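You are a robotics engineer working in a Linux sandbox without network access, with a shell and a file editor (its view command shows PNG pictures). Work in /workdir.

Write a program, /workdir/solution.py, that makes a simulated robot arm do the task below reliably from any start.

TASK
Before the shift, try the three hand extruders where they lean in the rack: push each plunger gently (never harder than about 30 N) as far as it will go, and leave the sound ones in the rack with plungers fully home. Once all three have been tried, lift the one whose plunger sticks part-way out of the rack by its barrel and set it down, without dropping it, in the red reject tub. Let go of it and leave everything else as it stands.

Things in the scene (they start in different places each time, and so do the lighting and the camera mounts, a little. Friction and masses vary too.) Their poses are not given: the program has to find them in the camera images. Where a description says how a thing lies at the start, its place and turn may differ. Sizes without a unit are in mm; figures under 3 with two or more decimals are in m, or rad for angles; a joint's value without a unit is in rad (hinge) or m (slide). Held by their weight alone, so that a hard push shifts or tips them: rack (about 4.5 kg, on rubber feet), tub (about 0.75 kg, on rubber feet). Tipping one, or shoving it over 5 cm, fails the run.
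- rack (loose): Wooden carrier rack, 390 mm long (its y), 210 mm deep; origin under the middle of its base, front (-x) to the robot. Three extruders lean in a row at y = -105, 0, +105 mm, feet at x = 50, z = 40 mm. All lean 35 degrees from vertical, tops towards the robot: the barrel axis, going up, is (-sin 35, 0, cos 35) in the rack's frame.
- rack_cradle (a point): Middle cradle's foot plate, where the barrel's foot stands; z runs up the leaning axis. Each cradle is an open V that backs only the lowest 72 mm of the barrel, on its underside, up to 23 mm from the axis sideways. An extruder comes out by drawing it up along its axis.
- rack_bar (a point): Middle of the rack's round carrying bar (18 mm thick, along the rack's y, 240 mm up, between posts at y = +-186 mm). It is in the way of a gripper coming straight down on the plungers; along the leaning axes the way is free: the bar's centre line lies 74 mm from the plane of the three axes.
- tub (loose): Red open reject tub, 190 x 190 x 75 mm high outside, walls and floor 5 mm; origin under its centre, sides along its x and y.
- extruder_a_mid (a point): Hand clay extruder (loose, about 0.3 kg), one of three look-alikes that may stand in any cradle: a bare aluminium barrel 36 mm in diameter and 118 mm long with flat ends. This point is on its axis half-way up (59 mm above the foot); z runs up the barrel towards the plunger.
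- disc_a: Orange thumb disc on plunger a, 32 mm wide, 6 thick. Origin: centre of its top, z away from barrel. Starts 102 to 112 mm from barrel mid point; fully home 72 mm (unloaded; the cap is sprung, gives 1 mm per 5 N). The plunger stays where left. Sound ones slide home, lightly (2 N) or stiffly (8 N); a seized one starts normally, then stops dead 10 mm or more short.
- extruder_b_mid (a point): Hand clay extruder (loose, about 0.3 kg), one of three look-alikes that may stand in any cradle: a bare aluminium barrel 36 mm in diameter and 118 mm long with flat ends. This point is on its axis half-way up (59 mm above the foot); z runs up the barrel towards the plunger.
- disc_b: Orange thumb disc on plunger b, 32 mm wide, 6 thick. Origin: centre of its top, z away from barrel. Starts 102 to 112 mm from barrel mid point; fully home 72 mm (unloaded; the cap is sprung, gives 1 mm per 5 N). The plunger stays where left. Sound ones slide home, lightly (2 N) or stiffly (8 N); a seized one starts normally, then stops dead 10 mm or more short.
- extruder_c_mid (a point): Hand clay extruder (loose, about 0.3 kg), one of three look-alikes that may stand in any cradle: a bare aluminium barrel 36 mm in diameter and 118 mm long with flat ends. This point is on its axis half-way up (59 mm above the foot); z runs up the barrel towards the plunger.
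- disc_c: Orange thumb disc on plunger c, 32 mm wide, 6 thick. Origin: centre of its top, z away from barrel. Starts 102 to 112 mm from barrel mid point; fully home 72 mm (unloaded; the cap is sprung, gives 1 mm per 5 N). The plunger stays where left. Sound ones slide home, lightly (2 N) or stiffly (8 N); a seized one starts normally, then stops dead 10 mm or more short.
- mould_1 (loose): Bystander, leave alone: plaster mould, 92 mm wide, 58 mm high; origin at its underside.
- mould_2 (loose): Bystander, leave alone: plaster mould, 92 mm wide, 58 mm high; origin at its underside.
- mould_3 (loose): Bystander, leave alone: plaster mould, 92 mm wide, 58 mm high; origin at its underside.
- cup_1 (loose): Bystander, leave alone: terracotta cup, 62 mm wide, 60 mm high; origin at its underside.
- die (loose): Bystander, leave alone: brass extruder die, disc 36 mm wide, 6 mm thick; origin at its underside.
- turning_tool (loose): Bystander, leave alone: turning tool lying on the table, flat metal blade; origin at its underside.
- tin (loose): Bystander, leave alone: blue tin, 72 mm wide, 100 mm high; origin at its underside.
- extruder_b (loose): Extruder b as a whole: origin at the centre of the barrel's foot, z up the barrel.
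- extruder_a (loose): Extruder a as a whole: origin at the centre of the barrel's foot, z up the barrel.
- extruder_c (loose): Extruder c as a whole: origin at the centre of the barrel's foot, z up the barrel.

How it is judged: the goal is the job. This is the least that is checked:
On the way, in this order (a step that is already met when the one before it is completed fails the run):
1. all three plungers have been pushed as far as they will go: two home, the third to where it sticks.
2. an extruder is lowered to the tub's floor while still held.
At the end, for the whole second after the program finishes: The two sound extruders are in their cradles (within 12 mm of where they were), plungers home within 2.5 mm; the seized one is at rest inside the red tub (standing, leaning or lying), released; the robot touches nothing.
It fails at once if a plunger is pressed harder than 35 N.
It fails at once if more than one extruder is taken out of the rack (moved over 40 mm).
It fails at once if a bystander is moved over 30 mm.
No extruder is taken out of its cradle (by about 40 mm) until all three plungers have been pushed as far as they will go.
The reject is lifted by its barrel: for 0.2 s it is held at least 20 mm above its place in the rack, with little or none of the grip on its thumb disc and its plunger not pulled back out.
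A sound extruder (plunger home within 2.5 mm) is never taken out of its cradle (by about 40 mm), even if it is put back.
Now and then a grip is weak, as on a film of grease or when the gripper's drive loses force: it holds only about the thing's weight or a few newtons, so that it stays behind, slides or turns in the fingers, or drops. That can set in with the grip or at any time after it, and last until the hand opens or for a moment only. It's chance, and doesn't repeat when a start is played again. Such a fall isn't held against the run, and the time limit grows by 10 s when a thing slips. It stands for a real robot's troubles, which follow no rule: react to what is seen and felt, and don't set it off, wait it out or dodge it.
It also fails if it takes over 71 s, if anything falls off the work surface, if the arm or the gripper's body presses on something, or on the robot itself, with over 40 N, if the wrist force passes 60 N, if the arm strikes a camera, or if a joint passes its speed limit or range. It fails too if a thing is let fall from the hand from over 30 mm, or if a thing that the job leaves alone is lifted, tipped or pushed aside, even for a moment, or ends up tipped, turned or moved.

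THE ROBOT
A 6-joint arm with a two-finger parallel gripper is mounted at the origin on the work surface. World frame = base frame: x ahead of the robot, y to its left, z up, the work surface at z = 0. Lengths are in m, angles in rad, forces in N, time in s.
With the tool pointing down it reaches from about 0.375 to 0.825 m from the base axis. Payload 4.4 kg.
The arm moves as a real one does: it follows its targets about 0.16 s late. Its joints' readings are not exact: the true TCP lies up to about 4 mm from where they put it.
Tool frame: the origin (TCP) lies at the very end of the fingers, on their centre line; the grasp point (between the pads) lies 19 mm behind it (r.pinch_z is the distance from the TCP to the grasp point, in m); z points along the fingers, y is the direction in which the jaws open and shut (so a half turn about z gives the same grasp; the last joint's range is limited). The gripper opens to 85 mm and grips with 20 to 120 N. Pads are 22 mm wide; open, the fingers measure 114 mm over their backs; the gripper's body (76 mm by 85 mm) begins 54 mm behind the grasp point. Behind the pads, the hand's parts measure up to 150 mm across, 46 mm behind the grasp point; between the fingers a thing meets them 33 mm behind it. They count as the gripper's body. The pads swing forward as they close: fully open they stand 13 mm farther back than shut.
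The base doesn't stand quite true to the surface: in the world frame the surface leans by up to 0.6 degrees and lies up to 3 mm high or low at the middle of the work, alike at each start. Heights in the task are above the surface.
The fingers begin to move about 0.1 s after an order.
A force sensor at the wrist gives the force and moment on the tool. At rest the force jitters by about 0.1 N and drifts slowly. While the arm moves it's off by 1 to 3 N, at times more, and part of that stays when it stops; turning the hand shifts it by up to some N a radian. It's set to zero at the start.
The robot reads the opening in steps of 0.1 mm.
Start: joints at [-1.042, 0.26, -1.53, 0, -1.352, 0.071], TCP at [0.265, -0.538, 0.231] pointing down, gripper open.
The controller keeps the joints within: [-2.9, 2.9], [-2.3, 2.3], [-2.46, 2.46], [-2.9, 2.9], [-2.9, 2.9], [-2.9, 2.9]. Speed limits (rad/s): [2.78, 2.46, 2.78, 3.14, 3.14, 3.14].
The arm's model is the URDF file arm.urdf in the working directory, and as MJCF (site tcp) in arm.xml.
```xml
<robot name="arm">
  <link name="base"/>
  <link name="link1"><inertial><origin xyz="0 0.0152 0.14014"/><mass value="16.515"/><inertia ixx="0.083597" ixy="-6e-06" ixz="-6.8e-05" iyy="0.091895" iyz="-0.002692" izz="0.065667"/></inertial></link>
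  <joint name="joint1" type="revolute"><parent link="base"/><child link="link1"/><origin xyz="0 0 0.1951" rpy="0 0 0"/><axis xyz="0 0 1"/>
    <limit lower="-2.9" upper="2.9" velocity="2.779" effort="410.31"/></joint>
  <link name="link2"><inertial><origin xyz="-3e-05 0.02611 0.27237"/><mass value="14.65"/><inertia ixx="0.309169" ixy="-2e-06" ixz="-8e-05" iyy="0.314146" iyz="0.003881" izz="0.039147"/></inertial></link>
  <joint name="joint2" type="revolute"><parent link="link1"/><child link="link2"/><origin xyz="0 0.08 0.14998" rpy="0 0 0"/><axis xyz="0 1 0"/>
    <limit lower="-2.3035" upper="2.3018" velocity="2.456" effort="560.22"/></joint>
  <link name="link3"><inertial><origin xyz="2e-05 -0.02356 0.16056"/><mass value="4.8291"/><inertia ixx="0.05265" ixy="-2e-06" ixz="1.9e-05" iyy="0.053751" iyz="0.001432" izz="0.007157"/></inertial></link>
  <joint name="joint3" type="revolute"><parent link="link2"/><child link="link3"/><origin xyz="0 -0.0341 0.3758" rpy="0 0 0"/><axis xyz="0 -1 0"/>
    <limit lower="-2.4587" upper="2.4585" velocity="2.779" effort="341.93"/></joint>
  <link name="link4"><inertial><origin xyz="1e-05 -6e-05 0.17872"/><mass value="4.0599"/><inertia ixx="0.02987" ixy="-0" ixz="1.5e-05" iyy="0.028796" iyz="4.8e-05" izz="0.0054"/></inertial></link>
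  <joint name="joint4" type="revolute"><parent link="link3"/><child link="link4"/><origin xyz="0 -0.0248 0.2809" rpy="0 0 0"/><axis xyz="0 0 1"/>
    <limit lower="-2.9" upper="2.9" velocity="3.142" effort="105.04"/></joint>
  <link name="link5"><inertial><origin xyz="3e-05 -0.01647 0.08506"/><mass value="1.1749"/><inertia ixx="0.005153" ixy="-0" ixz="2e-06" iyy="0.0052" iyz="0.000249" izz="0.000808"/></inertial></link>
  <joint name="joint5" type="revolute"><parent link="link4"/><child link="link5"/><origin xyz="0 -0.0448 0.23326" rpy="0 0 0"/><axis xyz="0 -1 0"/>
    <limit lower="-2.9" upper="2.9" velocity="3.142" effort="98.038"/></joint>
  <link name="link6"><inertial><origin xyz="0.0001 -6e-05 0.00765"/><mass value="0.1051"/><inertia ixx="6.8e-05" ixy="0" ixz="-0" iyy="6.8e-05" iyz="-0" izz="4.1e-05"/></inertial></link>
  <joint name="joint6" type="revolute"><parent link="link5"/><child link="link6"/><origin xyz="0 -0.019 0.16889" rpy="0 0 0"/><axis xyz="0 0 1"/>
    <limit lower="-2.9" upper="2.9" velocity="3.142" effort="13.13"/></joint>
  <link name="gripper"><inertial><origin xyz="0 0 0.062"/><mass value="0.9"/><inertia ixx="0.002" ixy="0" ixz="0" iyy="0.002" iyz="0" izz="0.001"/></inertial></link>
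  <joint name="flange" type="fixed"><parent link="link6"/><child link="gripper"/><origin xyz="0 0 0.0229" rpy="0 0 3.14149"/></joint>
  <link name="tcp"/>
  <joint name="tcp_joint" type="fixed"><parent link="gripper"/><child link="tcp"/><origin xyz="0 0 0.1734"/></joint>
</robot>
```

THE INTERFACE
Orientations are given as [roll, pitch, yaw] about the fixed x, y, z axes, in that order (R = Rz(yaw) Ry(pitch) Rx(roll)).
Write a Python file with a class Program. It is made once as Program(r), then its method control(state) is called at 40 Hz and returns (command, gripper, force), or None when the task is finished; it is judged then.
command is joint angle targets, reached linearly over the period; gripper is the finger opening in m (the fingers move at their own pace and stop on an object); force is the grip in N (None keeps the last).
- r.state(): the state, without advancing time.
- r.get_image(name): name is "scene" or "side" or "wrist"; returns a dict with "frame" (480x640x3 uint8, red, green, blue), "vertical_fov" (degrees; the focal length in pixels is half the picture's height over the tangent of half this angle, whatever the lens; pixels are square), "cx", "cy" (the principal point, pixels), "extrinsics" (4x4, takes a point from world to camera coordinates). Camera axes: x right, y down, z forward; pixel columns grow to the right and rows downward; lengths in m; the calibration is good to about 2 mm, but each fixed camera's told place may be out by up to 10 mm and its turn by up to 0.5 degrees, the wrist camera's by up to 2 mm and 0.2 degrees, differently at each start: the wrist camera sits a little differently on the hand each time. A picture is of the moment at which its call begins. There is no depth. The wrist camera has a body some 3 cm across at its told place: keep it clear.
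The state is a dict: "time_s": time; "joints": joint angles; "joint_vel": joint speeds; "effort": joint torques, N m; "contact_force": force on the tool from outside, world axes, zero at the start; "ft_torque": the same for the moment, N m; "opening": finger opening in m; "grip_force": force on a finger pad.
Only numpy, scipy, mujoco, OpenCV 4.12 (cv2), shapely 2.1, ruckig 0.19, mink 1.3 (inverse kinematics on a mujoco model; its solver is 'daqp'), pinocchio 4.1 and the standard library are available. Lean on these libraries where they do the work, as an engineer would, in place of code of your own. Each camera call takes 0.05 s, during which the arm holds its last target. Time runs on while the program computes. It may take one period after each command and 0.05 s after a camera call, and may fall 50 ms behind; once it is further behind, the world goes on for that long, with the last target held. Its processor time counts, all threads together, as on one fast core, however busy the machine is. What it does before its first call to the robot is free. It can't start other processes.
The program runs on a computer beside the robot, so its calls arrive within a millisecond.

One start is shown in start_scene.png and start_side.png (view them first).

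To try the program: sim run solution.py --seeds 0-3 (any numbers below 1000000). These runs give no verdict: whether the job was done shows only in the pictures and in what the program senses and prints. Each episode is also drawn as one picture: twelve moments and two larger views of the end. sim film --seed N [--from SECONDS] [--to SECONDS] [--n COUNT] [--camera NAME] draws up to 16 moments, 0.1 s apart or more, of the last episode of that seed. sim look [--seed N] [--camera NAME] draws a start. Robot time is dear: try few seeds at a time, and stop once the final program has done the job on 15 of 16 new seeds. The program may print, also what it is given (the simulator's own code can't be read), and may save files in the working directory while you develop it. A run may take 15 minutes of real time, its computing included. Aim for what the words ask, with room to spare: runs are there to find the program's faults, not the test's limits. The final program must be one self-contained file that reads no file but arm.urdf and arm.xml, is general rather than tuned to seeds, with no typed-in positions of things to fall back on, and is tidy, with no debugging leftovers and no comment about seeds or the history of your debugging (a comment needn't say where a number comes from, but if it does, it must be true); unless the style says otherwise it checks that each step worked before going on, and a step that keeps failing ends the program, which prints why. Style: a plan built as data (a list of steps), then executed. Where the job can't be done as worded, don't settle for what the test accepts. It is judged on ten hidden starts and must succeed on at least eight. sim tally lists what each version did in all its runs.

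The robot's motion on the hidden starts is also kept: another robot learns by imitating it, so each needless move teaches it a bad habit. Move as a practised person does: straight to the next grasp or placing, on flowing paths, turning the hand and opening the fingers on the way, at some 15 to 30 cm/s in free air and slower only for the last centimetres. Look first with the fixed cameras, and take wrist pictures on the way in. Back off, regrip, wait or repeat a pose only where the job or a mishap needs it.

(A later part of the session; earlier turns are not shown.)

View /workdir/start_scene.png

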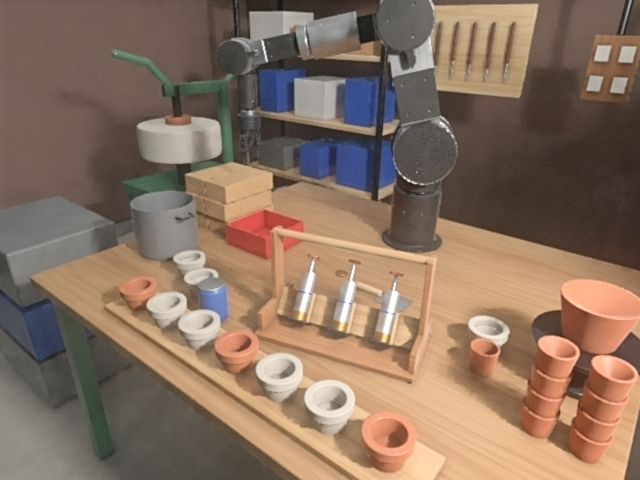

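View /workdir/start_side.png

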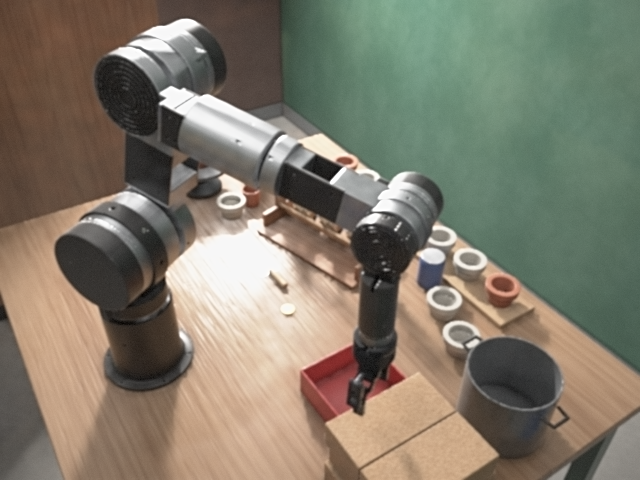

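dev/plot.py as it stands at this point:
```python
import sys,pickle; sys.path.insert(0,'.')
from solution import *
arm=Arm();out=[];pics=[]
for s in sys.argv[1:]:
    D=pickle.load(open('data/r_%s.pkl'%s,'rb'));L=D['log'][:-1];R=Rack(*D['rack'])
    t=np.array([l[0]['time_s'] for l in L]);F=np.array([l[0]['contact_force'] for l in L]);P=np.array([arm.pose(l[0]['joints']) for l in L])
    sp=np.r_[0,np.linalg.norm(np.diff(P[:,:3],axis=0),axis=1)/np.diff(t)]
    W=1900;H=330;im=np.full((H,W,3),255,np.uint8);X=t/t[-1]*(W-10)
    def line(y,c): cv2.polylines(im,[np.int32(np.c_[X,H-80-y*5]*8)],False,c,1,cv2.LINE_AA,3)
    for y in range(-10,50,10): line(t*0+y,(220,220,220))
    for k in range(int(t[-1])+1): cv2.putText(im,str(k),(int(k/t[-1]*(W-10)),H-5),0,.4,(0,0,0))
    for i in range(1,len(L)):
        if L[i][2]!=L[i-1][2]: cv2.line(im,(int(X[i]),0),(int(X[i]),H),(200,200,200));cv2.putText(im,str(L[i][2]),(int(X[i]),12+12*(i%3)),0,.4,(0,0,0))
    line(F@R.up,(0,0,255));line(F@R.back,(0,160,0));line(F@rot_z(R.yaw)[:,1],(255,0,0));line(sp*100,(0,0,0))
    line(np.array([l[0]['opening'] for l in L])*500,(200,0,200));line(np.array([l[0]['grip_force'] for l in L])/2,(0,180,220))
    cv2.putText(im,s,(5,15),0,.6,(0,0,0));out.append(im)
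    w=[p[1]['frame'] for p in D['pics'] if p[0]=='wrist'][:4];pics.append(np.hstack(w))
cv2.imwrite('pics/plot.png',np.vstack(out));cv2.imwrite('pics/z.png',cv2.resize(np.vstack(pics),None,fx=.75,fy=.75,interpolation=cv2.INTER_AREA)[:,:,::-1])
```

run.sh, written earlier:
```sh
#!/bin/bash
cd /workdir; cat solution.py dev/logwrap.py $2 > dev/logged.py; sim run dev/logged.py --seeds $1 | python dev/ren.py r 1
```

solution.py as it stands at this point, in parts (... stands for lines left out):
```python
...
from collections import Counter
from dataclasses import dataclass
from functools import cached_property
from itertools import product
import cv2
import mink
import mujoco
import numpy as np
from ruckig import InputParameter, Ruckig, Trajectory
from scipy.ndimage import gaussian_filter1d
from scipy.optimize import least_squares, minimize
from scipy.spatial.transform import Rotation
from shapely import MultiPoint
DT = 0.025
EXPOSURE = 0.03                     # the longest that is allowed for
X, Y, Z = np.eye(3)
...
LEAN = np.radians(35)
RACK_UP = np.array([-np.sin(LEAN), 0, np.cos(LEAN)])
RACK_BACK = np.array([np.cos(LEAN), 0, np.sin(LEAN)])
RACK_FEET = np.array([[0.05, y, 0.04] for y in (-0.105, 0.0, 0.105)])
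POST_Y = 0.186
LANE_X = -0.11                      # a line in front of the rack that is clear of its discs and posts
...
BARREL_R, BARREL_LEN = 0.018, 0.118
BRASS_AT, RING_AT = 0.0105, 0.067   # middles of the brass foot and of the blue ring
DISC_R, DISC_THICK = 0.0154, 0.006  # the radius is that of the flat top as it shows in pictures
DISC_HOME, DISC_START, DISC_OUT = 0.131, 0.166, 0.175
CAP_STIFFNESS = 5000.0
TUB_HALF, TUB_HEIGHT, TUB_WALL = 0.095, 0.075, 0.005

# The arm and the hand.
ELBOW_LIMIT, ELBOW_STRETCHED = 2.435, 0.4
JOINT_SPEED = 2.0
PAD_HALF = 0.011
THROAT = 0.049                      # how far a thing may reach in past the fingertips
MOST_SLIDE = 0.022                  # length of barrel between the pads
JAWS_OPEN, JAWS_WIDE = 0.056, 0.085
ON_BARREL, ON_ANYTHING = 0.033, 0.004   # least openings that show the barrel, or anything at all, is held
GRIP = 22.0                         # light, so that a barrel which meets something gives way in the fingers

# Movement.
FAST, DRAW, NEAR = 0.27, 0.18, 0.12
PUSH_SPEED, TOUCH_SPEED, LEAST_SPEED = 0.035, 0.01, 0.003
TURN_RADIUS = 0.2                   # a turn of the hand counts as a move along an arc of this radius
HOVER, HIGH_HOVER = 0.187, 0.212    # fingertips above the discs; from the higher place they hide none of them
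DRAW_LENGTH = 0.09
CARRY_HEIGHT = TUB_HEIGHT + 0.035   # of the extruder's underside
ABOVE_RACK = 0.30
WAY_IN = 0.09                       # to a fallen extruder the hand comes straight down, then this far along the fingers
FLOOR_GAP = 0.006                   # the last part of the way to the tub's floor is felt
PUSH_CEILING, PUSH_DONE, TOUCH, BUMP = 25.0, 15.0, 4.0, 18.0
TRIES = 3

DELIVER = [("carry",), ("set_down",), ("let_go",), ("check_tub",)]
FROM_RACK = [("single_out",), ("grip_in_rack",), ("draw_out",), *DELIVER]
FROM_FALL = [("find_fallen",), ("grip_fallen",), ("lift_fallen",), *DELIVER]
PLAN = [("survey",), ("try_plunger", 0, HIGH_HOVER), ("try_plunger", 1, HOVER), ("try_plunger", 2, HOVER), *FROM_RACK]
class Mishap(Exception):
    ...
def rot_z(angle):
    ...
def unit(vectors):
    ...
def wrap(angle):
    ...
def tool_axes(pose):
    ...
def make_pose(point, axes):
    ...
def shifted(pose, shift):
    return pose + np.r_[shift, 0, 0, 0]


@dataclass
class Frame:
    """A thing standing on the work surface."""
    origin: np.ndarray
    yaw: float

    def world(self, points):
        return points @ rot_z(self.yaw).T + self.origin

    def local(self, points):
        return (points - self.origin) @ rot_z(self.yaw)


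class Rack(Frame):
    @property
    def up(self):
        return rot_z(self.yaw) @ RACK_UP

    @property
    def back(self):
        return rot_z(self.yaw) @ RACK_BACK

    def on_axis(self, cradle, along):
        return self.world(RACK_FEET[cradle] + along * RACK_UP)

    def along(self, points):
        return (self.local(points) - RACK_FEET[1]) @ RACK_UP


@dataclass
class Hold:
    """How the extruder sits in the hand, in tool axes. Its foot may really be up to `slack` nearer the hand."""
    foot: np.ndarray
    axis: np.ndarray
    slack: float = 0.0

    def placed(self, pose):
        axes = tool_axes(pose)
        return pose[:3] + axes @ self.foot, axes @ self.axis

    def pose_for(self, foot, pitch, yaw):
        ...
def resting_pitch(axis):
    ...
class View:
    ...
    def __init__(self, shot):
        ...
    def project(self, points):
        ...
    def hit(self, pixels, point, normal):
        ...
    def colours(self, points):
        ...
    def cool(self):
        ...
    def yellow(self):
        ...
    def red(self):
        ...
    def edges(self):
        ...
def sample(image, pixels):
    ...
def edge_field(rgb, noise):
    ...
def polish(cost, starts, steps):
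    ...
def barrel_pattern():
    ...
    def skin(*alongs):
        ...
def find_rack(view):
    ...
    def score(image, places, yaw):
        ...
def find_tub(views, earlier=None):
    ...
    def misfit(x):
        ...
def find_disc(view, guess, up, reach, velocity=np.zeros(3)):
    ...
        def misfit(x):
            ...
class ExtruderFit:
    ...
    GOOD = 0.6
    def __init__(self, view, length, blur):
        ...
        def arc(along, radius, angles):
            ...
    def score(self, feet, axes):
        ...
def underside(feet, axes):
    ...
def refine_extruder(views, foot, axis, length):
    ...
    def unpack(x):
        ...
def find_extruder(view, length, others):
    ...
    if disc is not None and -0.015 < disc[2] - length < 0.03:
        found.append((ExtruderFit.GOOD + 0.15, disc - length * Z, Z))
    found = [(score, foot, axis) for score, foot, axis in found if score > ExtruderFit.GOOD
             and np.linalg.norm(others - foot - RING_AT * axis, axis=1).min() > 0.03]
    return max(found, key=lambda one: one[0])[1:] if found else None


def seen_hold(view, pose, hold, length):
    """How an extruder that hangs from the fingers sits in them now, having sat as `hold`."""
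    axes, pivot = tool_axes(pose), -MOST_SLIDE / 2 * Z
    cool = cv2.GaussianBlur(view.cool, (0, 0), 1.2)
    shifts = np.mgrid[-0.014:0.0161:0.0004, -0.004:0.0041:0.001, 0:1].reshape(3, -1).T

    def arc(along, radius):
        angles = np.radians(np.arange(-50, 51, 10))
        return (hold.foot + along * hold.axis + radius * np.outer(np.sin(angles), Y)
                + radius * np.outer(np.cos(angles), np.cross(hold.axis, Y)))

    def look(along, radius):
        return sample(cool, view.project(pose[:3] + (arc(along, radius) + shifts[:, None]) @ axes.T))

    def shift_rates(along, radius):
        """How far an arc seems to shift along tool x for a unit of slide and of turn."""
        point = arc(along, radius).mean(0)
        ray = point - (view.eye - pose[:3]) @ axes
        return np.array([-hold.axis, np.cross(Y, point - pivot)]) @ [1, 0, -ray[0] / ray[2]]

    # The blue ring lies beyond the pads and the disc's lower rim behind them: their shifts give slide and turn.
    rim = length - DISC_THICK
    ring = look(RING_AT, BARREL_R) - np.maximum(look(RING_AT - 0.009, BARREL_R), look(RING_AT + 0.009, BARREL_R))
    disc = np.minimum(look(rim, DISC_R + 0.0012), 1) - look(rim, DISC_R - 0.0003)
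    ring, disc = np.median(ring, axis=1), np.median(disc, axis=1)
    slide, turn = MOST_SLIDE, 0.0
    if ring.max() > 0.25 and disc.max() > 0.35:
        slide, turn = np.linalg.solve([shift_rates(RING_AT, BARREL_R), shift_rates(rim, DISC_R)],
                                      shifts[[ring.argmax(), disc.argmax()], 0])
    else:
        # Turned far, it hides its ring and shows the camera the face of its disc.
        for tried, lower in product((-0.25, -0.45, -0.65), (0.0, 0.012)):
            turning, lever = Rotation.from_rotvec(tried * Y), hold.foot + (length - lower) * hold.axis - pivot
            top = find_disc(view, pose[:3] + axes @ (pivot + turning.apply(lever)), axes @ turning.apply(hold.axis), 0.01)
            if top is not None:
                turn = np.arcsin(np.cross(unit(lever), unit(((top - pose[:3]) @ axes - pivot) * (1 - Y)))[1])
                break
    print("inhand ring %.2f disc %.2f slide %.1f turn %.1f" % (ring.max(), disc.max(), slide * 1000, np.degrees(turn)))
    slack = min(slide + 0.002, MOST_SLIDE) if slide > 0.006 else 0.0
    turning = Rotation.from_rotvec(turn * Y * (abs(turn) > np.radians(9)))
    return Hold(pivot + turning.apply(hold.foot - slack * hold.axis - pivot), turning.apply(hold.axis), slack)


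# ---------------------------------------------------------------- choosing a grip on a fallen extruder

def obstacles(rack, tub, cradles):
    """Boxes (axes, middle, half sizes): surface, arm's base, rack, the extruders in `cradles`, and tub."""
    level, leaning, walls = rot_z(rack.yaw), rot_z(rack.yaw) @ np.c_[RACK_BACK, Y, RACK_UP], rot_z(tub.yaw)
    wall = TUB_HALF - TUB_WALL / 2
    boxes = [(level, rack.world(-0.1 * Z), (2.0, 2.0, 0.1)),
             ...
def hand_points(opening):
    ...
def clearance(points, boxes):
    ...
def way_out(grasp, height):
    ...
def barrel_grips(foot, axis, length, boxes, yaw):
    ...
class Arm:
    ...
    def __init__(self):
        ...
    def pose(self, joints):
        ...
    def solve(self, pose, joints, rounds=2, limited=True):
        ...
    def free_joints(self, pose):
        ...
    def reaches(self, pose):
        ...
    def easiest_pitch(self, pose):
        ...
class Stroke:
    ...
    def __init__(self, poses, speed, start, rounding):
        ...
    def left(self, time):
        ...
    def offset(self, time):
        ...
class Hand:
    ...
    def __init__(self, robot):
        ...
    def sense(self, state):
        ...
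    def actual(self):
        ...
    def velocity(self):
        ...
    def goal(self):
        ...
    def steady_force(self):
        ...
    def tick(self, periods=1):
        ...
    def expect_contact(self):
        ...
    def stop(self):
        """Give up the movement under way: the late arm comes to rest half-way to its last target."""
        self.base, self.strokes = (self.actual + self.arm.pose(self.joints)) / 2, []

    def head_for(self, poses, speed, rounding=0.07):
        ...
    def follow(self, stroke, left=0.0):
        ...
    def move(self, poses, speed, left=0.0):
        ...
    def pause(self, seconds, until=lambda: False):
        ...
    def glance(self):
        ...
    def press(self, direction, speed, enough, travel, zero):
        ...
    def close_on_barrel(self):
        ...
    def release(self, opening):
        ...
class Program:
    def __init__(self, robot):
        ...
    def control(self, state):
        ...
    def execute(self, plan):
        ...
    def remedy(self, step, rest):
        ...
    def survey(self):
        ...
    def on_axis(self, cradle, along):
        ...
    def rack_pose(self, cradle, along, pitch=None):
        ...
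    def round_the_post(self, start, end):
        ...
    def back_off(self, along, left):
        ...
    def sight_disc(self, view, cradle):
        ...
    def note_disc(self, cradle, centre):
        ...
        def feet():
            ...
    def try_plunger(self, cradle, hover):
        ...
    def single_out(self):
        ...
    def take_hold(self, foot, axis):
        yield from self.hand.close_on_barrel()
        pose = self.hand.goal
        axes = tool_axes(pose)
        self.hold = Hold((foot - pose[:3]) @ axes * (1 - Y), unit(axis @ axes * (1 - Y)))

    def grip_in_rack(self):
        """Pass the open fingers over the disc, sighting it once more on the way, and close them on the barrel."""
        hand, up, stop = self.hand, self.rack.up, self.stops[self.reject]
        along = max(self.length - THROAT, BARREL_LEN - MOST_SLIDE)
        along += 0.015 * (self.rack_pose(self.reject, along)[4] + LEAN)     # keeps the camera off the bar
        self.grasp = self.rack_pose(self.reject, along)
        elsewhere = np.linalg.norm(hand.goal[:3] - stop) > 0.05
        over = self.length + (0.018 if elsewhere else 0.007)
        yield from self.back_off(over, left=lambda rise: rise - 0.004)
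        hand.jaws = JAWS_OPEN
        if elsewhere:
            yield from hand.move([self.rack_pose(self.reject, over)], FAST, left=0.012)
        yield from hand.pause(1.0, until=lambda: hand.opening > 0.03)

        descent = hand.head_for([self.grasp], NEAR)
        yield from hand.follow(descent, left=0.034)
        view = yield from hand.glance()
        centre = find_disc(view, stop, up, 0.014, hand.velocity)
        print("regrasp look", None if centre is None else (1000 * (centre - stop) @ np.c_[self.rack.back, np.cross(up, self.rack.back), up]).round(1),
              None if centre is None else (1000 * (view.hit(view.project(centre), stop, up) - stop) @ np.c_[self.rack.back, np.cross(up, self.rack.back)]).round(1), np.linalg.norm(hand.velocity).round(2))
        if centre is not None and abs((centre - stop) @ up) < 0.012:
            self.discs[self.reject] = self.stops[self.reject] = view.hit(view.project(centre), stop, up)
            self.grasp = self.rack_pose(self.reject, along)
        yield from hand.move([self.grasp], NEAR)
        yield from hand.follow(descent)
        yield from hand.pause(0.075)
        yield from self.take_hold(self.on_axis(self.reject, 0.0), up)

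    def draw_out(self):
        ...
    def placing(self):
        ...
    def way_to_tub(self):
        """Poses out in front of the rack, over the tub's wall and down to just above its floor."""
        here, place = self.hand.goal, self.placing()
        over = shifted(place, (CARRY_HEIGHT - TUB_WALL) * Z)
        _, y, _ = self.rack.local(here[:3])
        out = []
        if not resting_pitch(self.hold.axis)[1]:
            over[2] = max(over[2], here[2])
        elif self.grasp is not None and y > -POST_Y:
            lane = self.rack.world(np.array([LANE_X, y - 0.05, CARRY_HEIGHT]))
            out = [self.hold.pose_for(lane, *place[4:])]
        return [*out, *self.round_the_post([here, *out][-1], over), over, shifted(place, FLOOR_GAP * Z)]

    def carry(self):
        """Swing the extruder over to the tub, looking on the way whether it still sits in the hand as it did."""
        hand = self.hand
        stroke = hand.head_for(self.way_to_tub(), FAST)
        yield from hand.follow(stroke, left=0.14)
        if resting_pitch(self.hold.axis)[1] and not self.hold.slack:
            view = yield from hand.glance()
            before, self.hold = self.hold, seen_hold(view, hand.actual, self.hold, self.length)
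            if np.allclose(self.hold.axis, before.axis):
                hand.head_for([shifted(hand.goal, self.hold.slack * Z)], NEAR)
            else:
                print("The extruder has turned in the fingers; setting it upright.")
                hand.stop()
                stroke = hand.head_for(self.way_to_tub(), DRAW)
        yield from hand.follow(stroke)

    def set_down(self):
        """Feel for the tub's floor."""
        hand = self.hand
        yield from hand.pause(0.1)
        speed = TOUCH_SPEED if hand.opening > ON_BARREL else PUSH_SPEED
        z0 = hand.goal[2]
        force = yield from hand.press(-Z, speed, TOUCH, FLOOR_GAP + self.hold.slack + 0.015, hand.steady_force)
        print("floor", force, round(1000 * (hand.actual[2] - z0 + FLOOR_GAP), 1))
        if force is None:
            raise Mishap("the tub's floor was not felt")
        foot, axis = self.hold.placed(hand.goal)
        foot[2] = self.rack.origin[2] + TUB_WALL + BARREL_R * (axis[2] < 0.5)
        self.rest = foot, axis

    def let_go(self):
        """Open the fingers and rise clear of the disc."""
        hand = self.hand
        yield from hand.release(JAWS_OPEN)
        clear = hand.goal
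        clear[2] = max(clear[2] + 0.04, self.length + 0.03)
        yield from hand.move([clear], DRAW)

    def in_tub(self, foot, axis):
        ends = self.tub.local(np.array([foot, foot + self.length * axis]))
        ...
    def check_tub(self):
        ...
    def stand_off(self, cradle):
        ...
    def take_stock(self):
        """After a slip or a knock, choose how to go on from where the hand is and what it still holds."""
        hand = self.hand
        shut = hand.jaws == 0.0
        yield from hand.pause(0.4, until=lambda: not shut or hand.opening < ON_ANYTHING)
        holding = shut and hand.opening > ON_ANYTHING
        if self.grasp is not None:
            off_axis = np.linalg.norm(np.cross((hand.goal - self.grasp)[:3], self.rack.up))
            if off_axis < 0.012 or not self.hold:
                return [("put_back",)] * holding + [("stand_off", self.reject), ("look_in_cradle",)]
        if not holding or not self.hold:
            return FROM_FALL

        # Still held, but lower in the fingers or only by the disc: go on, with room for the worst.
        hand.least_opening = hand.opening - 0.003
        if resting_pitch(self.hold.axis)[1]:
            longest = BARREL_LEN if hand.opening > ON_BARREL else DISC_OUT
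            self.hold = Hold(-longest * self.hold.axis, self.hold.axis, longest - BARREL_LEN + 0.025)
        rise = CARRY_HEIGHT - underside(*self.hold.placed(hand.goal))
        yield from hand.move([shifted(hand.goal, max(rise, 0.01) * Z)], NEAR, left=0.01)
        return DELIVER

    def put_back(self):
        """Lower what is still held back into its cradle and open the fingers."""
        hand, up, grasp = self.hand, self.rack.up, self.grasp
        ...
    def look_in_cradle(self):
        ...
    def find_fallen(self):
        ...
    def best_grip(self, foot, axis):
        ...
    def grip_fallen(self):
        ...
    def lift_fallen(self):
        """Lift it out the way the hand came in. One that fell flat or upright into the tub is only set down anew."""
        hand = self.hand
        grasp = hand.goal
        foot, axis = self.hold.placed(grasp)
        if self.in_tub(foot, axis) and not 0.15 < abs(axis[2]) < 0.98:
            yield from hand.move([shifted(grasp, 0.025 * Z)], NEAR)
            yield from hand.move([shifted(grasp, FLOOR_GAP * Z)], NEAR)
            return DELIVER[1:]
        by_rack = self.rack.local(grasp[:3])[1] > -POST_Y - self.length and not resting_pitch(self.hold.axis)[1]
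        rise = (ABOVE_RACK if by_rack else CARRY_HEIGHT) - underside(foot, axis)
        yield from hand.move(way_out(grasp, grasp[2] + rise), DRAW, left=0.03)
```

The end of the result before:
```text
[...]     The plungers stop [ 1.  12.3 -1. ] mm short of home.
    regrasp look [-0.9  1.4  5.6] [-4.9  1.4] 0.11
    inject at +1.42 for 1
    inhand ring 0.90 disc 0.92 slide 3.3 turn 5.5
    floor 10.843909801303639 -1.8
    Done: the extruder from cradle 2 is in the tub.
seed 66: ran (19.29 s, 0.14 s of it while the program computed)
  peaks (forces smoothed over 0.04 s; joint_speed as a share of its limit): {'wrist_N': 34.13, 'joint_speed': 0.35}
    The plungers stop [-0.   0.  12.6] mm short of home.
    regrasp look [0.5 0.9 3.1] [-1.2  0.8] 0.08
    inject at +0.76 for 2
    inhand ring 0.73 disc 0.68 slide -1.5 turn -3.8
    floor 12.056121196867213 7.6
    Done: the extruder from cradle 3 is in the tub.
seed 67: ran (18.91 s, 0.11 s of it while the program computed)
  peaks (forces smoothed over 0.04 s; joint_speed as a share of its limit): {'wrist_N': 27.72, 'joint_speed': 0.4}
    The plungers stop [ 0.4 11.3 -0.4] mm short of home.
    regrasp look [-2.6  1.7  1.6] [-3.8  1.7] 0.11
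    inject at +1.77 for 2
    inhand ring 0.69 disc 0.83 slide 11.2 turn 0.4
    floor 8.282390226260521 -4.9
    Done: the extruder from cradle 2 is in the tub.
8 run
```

```bash
cd /workdir; python - <<'E'
s=open('solution.py').read()
def rep(a,b):
    global s
    assert s.count(a)==1,a
    s=s.replace(a,b)
a=s.index("def seen_hold");b=s.index("# ---------------------------------------------------------------- choosing a grip")
s=s[:a]+'''def seen_turn(view, pose, hold, length):
    """The angle by which an extruder that hangs from the fingers has turned about the jaws' axis; 0 if not seen."""
    axes, rim = tool_axes(pose), length - DISC_THICK
    cool = cv2.GaussianBlur(view.cool, (0, 0), 1.2)
    shifts = np.mgrid[-0.014:0.0161:0.0004, -0.004:0.0041:0.001, 0:1].reshape(3, -1).T
    angles = np.radians(np.arange(-50, 51, 10))
    arc = np.outer(np.sin(angles), Y) + np.outer(np.cos(angles), np.cross(hold.axis, Y))

    def look(along, radius):
        points = hold.foot + along * hold.axis + radius * arc + shifts[:, None]
        return sample(cool, view.project(pose[:3] + points @ axes.T))

    # The blue ring lies beyond the pads and the disc's rim behind them: a turn shifts them opposite ways.
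    ring = look(RING_AT, BARREL_R) - np.maximum(look(RING_AT - 0.009, BARREL_R), look(RING_AT + 0.009, BARREL_R))
    disc = np.minimum(look(rim, DISC_R + 0.0012), 1) - look(rim, DISC_R - 0.0003)
    ring, disc = np.median(ring, axis=1), np.median(disc, axis=1)
    if ring.max() > 0.25 and disc.max() > 0.35:
        return np.arctan2(shifts[ring.argmax(), 0] - shifts[disc.argmax(), 0], rim - RING_AT)

    # Turned far, it hides its ring and shows the camera the face of its disc.
    for turn, slide in product((-0.25, -0.45, -0.65), (0.0, 0.012)):
        turned = hold.turned(turn)
        foot, axis = turned.placed(pose)
        top = find_disc(view, foot + (length - slide) * axis, axis, 0.01)
        if top is not None:
            lever = ((top - pose[:3]) @ axes - PIVOT) * (1 - Y)
            return turn + np.arcsin(np.cross(unit(turned.foot + length * turned.axis - PIVOT), unit(lever))[1])
    return 0.0


'''+s[b:]
rep('''    """How the extruder sits in the hand, in tool axes. Its foot may really be up to `slack` nearer the hand."""
    foot: np.ndarray
    axis: np.ndarray
    slack: float = 0.0
''','''    """How the extruder sits in the hand, in tool axes. It may hang up to `slack` lower than that unnoticed."""
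    foot: np.ndarray
    axis: np.ndarray
    slack: float

    def turned(self, angle):
        turn = Rotation.from_rotvec(angle * Y)
        return Hold(PIVOT + turn.apply(self.foot - PIVOT), turn.apply(self.axis), self.slack)
''')
rep("MOST_SLIDE = 0.022                  # length of barrel between the pads\n","OVERLAP = 0.022                     # length of barrel between the pads, and so the most it can slide\nPIVOT = -OVERLAP / 2 * Z\n")
rep("BARREL_LEN - MOST_SLIDE)","BARREL_LEN - OVERLAP)")
rep('''        self.hold = Hold((foot - pose[:3]) @ axes * (1 - Y), unit(axis @ axes * (1 - Y)))
''','''        held = unit(axis @ axes * (1 - Y))
        self.hold = Hold((foot - pose[:3]) @ axes * (1 - Y), held, OVERLAP if resting_pitch(held)[1] else OVERLAP / 2)
''')
rep("        over = shifted(place, (CARRY_HEIGHT - TUB_WALL) * Z)\n","        height = CARRY_HEIGHT + self.hold.slack\n        over = shifted(place, (height - TUB_WALL) * Z)\n")
rep("y - 0.05, CARRY_HEIGHT]","y - 0.05, height]")
rep("over, shifted(place, FLOOR_GAP * Z)]","over, shifted(place, (self.hold.slack + 0.002) * Z)]")
rep("down to just above its floor.","down to near its floor.")
rep("CARRY_HEIGHT = TUB_HEIGHT + 0.035   # of the extruder's underside","CARRY_HEIGHT = TUB_HEIGHT + 0.015   # of the extruder's underside, at its lowest")
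rep("FLOOR_GAP = 0.006                   # the last part of the way to the tub's floor is felt","FLOOR_GAP = 0.005                   # the last part of the way to the tub's floor is the slowest")
rep("PUSH_SPEED, TOUCH_SPEED, LEAST_SPEED = 0.035, 0.01, 0.003","PUSH_SPEED, FEEL_SPEED, TOUCH_SPEED, LEAST_SPEED = 0.035, 0.022, 0.009, 0.003")
a=s.index("    def carry(self)");b=s.index("    def let_go(self)")
s=s[:a]+'''    def carry(self):
        """Swing the extruder over to the tub, looking on the way whether it has turned in the fingers."""
        hand = self.hand
        stroke = hand.head_for(self.way_to_tub(), FAST)
        yield from hand.follow(stroke, left=0.14)
        if resting_pitch(self.hold.axis)[1] and hand.opening > ON_BARREL:
            view = yield from hand.glance()
            turn = seen_turn(view, hand.actual, self.hold, self.length)
            print("turn %.1f" % np.degrees(turn))
            if abs(turn) > np.radians(10):
                print(f"The extruder has turned {np.degrees(turn):.0f} degrees in the fingers; setting it upright.")
                self.hold = self.hold.turned(turn)
                hand.stop()
                stroke = hand.head_for(self.way_to_tub(), DRAW)
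        yield from hand.follow(stroke)

    def set_down(self):
        """Feel for the tub's floor: over all the way the extruder may have slid, then more slowly still."""
        hand = self.hand
        floor = self.rack.origin[2] + TUB_WALL

        def gap():
            return underside(*self.hold.placed(hand.goal)) - floor

        if (yield from hand.press(-Z, FEEL_SPEED, TOUCH, gap() - FLOOR_GAP + 0.002, hand.steady_force)):
            hand.base = shifted(hand.base, 0.004 * Z)       # touched early: ease off at once and come again
            yield from hand.pause(0.5)
            print("early", gap())
        if (yield from hand.press(-Z, TOUCH_SPEED, TOUCH, gap() + 0.02, hand.steady_force)) is None:
            raise Mishap("the tub's floor was not felt")
        print("floor", round(1000 * gap(), 1))
        foot, axis = self.hold.placed(hand.goal)
        self.rest = foot - gap() * Z, axis

'''+s[b:]
rep('''        """Give up the movement under way: the late arm comes to rest half-way to its last target."""
        self.base, self.strokes = (self.actual + self.arm.pose(self.joints)) / 2, []''','''        """Give up the movement under way: yield to a knock, or else let the late arm run out smoothly."""
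        force = self.forces[-1]
        knocked = np.linalg.norm(force) > BUMP / 2
        self.base = shifted(self.actual, 0.003 * unit(force)) if knocked else (self.actual + self.arm.pose(self.joints)) / 2
        self.strokes = []''')
rep('''        # Still held, but lower in the fingers or only by the disc: go on, with room for the worst.
        hand.least_opening = hand.opening - 0.003
        if resting_pitch(self.hold.axis)[1]:
            longest = BARREL_LEN if hand.opening > ON_BARREL else DISC_OUT
            self.hold = Hold(-longest * self.hold.axis, self.hold.axis, longest - BARREL_LEN + 0.025)
        rise = CARRY_HEIGHT - underside(*self.hold.placed(hand.goal))
''','''        # Still held, though perhaps only by the disc: go on, with room for a plunger that has been pulled out.
        hand.least_opening = min(hand.opening - 0.002, ON_BARREL)
        if hand.opening < ON_BARREL:
            self.hold = Hold(-BARREL_LEN * self.hold.axis, self.hold.axis, DISC_OUT - BARREL_LEN)
        rise = CARRY_HEIGHT + self.hold.slack - underside(*self.hold.placed(hand.goal))
''')
rep('''            yield from hand.move([shifted(grasp, 0.025 * Z)], NEAR)
            yield from hand.move([shifted(grasp, FLOOR_GAP * Z)], NEAR)
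''','''            yield from hand.move([shifted(grasp, 0.025 * Z)], NEAR)
            yield from hand.pause(0.3)
''')
rep("rise = (ABOVE_RACK if by_rack else CARRY_HEIGHT) - underside","rise = (ABOVE_RACK if by_rack else CARRY_HEIGHT + self.hold.slack) - underside")
open('solution.py','w').write(s)
E
dev/run.sh 61,63,66,68,69,70 dev/slide.py | grep -v -E "drawn|printed"; python dev/plot.py 61 63 66 68 69
```

View /workdir/pics/plot.png

```text
seed 61: ran (20.96 s, 0.13 s of it while the program computed)
  peaks (forces smoothed over 0.04 s; joint_speed as a share of its limit): {'wrist_N': 27.84, 'joint_speed': 0.36}
    The plungers stop [-0.1  0.1 12.8] mm short of home.
    regrasp look [-2.1  1.3  0.8] [-2.6  1.3] 0.09
    inject at +0.63 for 3
    turn -3.9
    early 0.01794149563118706
    floor 13.5
    Done: the extruder from cradle 3 is in the tub.
seed 63: ran (31.27 s, 1.15 s of it while the program computed)
  peaks (forces smoothed over 0.04 s; joint_speed as a share of its limit): {'wrist_N': 33.72, 'joint_speed': 0.43}
    The plungers stop [-0.2  0.2 11.9] mm short of home.
    regrasp look [-0.1  0.9  0.3] [-0.3  0.9] 0.07
    inject at +1.96 for 3
    16.0 s, carry: the extruder slipped from the fingers
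    fallen (array([0.44419366, 0.01895298, 0.0152597 ]), array([ 0.48340732, -0.87532215,  0.01133617]))
    two views 1.0319472383434265 [0.44424369 0.01842391 0.01612963] [ 4.88583305e-01 -8.72517162e-01  3.94355671e-04]
    grasp [ 4.74537587e-01 -3.56752524e-02  7.15407963e-03  0.00000000e+00
     -3.94355682e-04 -1.06033096e+00] 0.056
    floor -3.4
    Done: the extruder from cradle 3 is in the tub.
seed 66: ran (21.46 s, 0.13 s of it while the program computed)
  peaks (forces smoothed over 0.04 s; joint_speed as a share of its limit): {'wrist_N': 42.19, 'joint_speed': 0.35}
    The plungers stop [ 0.1 -0.1 12.5] mm short of home.
    regrasp look [1.7 0.7 4.6] [-1.   0.6] 0.08
    inject at +0.76 for 2
    turn -3.9
    early 0.011884830521724085
    floor 7.5
    Done: the extruder from cradle 3 is in the tub.
seed 68: ran (18.78 s, 0.16 s of it while the program computed)
  peaks (forces smoothed over 0.04 s; joint_speed as a share of its limit): {'wrist_N': 44.7, 'joint_speed': 0.42}
    The plungers stop [ 0.5 -0.5 12.3] mm short of home.
    regrasp look [-1.2  1.3  1.4] [-1.9  1.3] 0.08
    inject at +2.20 for 2
    turn -1.3
    floor 6.5
    Done: the extruder from cradle 3 is in the tub.
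seed 69: ran (20.86 s, 0.13 s of it while the program computed)
  peaks (forces smoothed over 0.04 s; joint_speed as a share of its limit): {'wrist_N': 46.44, 'joint_speed': 0.39}
    The plungers stop [ 0.2 -0.2 12.2] mm short of home.
    regrasp look [ 0.7 -0.9 -0.9] [ 1.2 -0.9] 0.08
    inject at +1.24 for 2
    turn -2.6
    early 0.015172443419100649
    floor 10.8
    Done: the extruder from cradle 3 is in the tub.
seed 70: ran (21.18 s, 0.16 s of it while the program computed)
  peaks (forces smoothed over 0.04 s; joint_speed as a share of its limit): {'wrist_N': 46.9, 'joint_speed': 0.39}
    The plungers stop [12.2  0.  -0. ] mm short of home.
    regrasp look [-0.9  0.4  1.5] [-1.8  0.4] 0.12
    inject at +2.05 for 2
    turn 0.7
    early 0.010897765417366024
    floor 6.1
    Done: the extruder from cradle 1 is in the tub.
6 run
```

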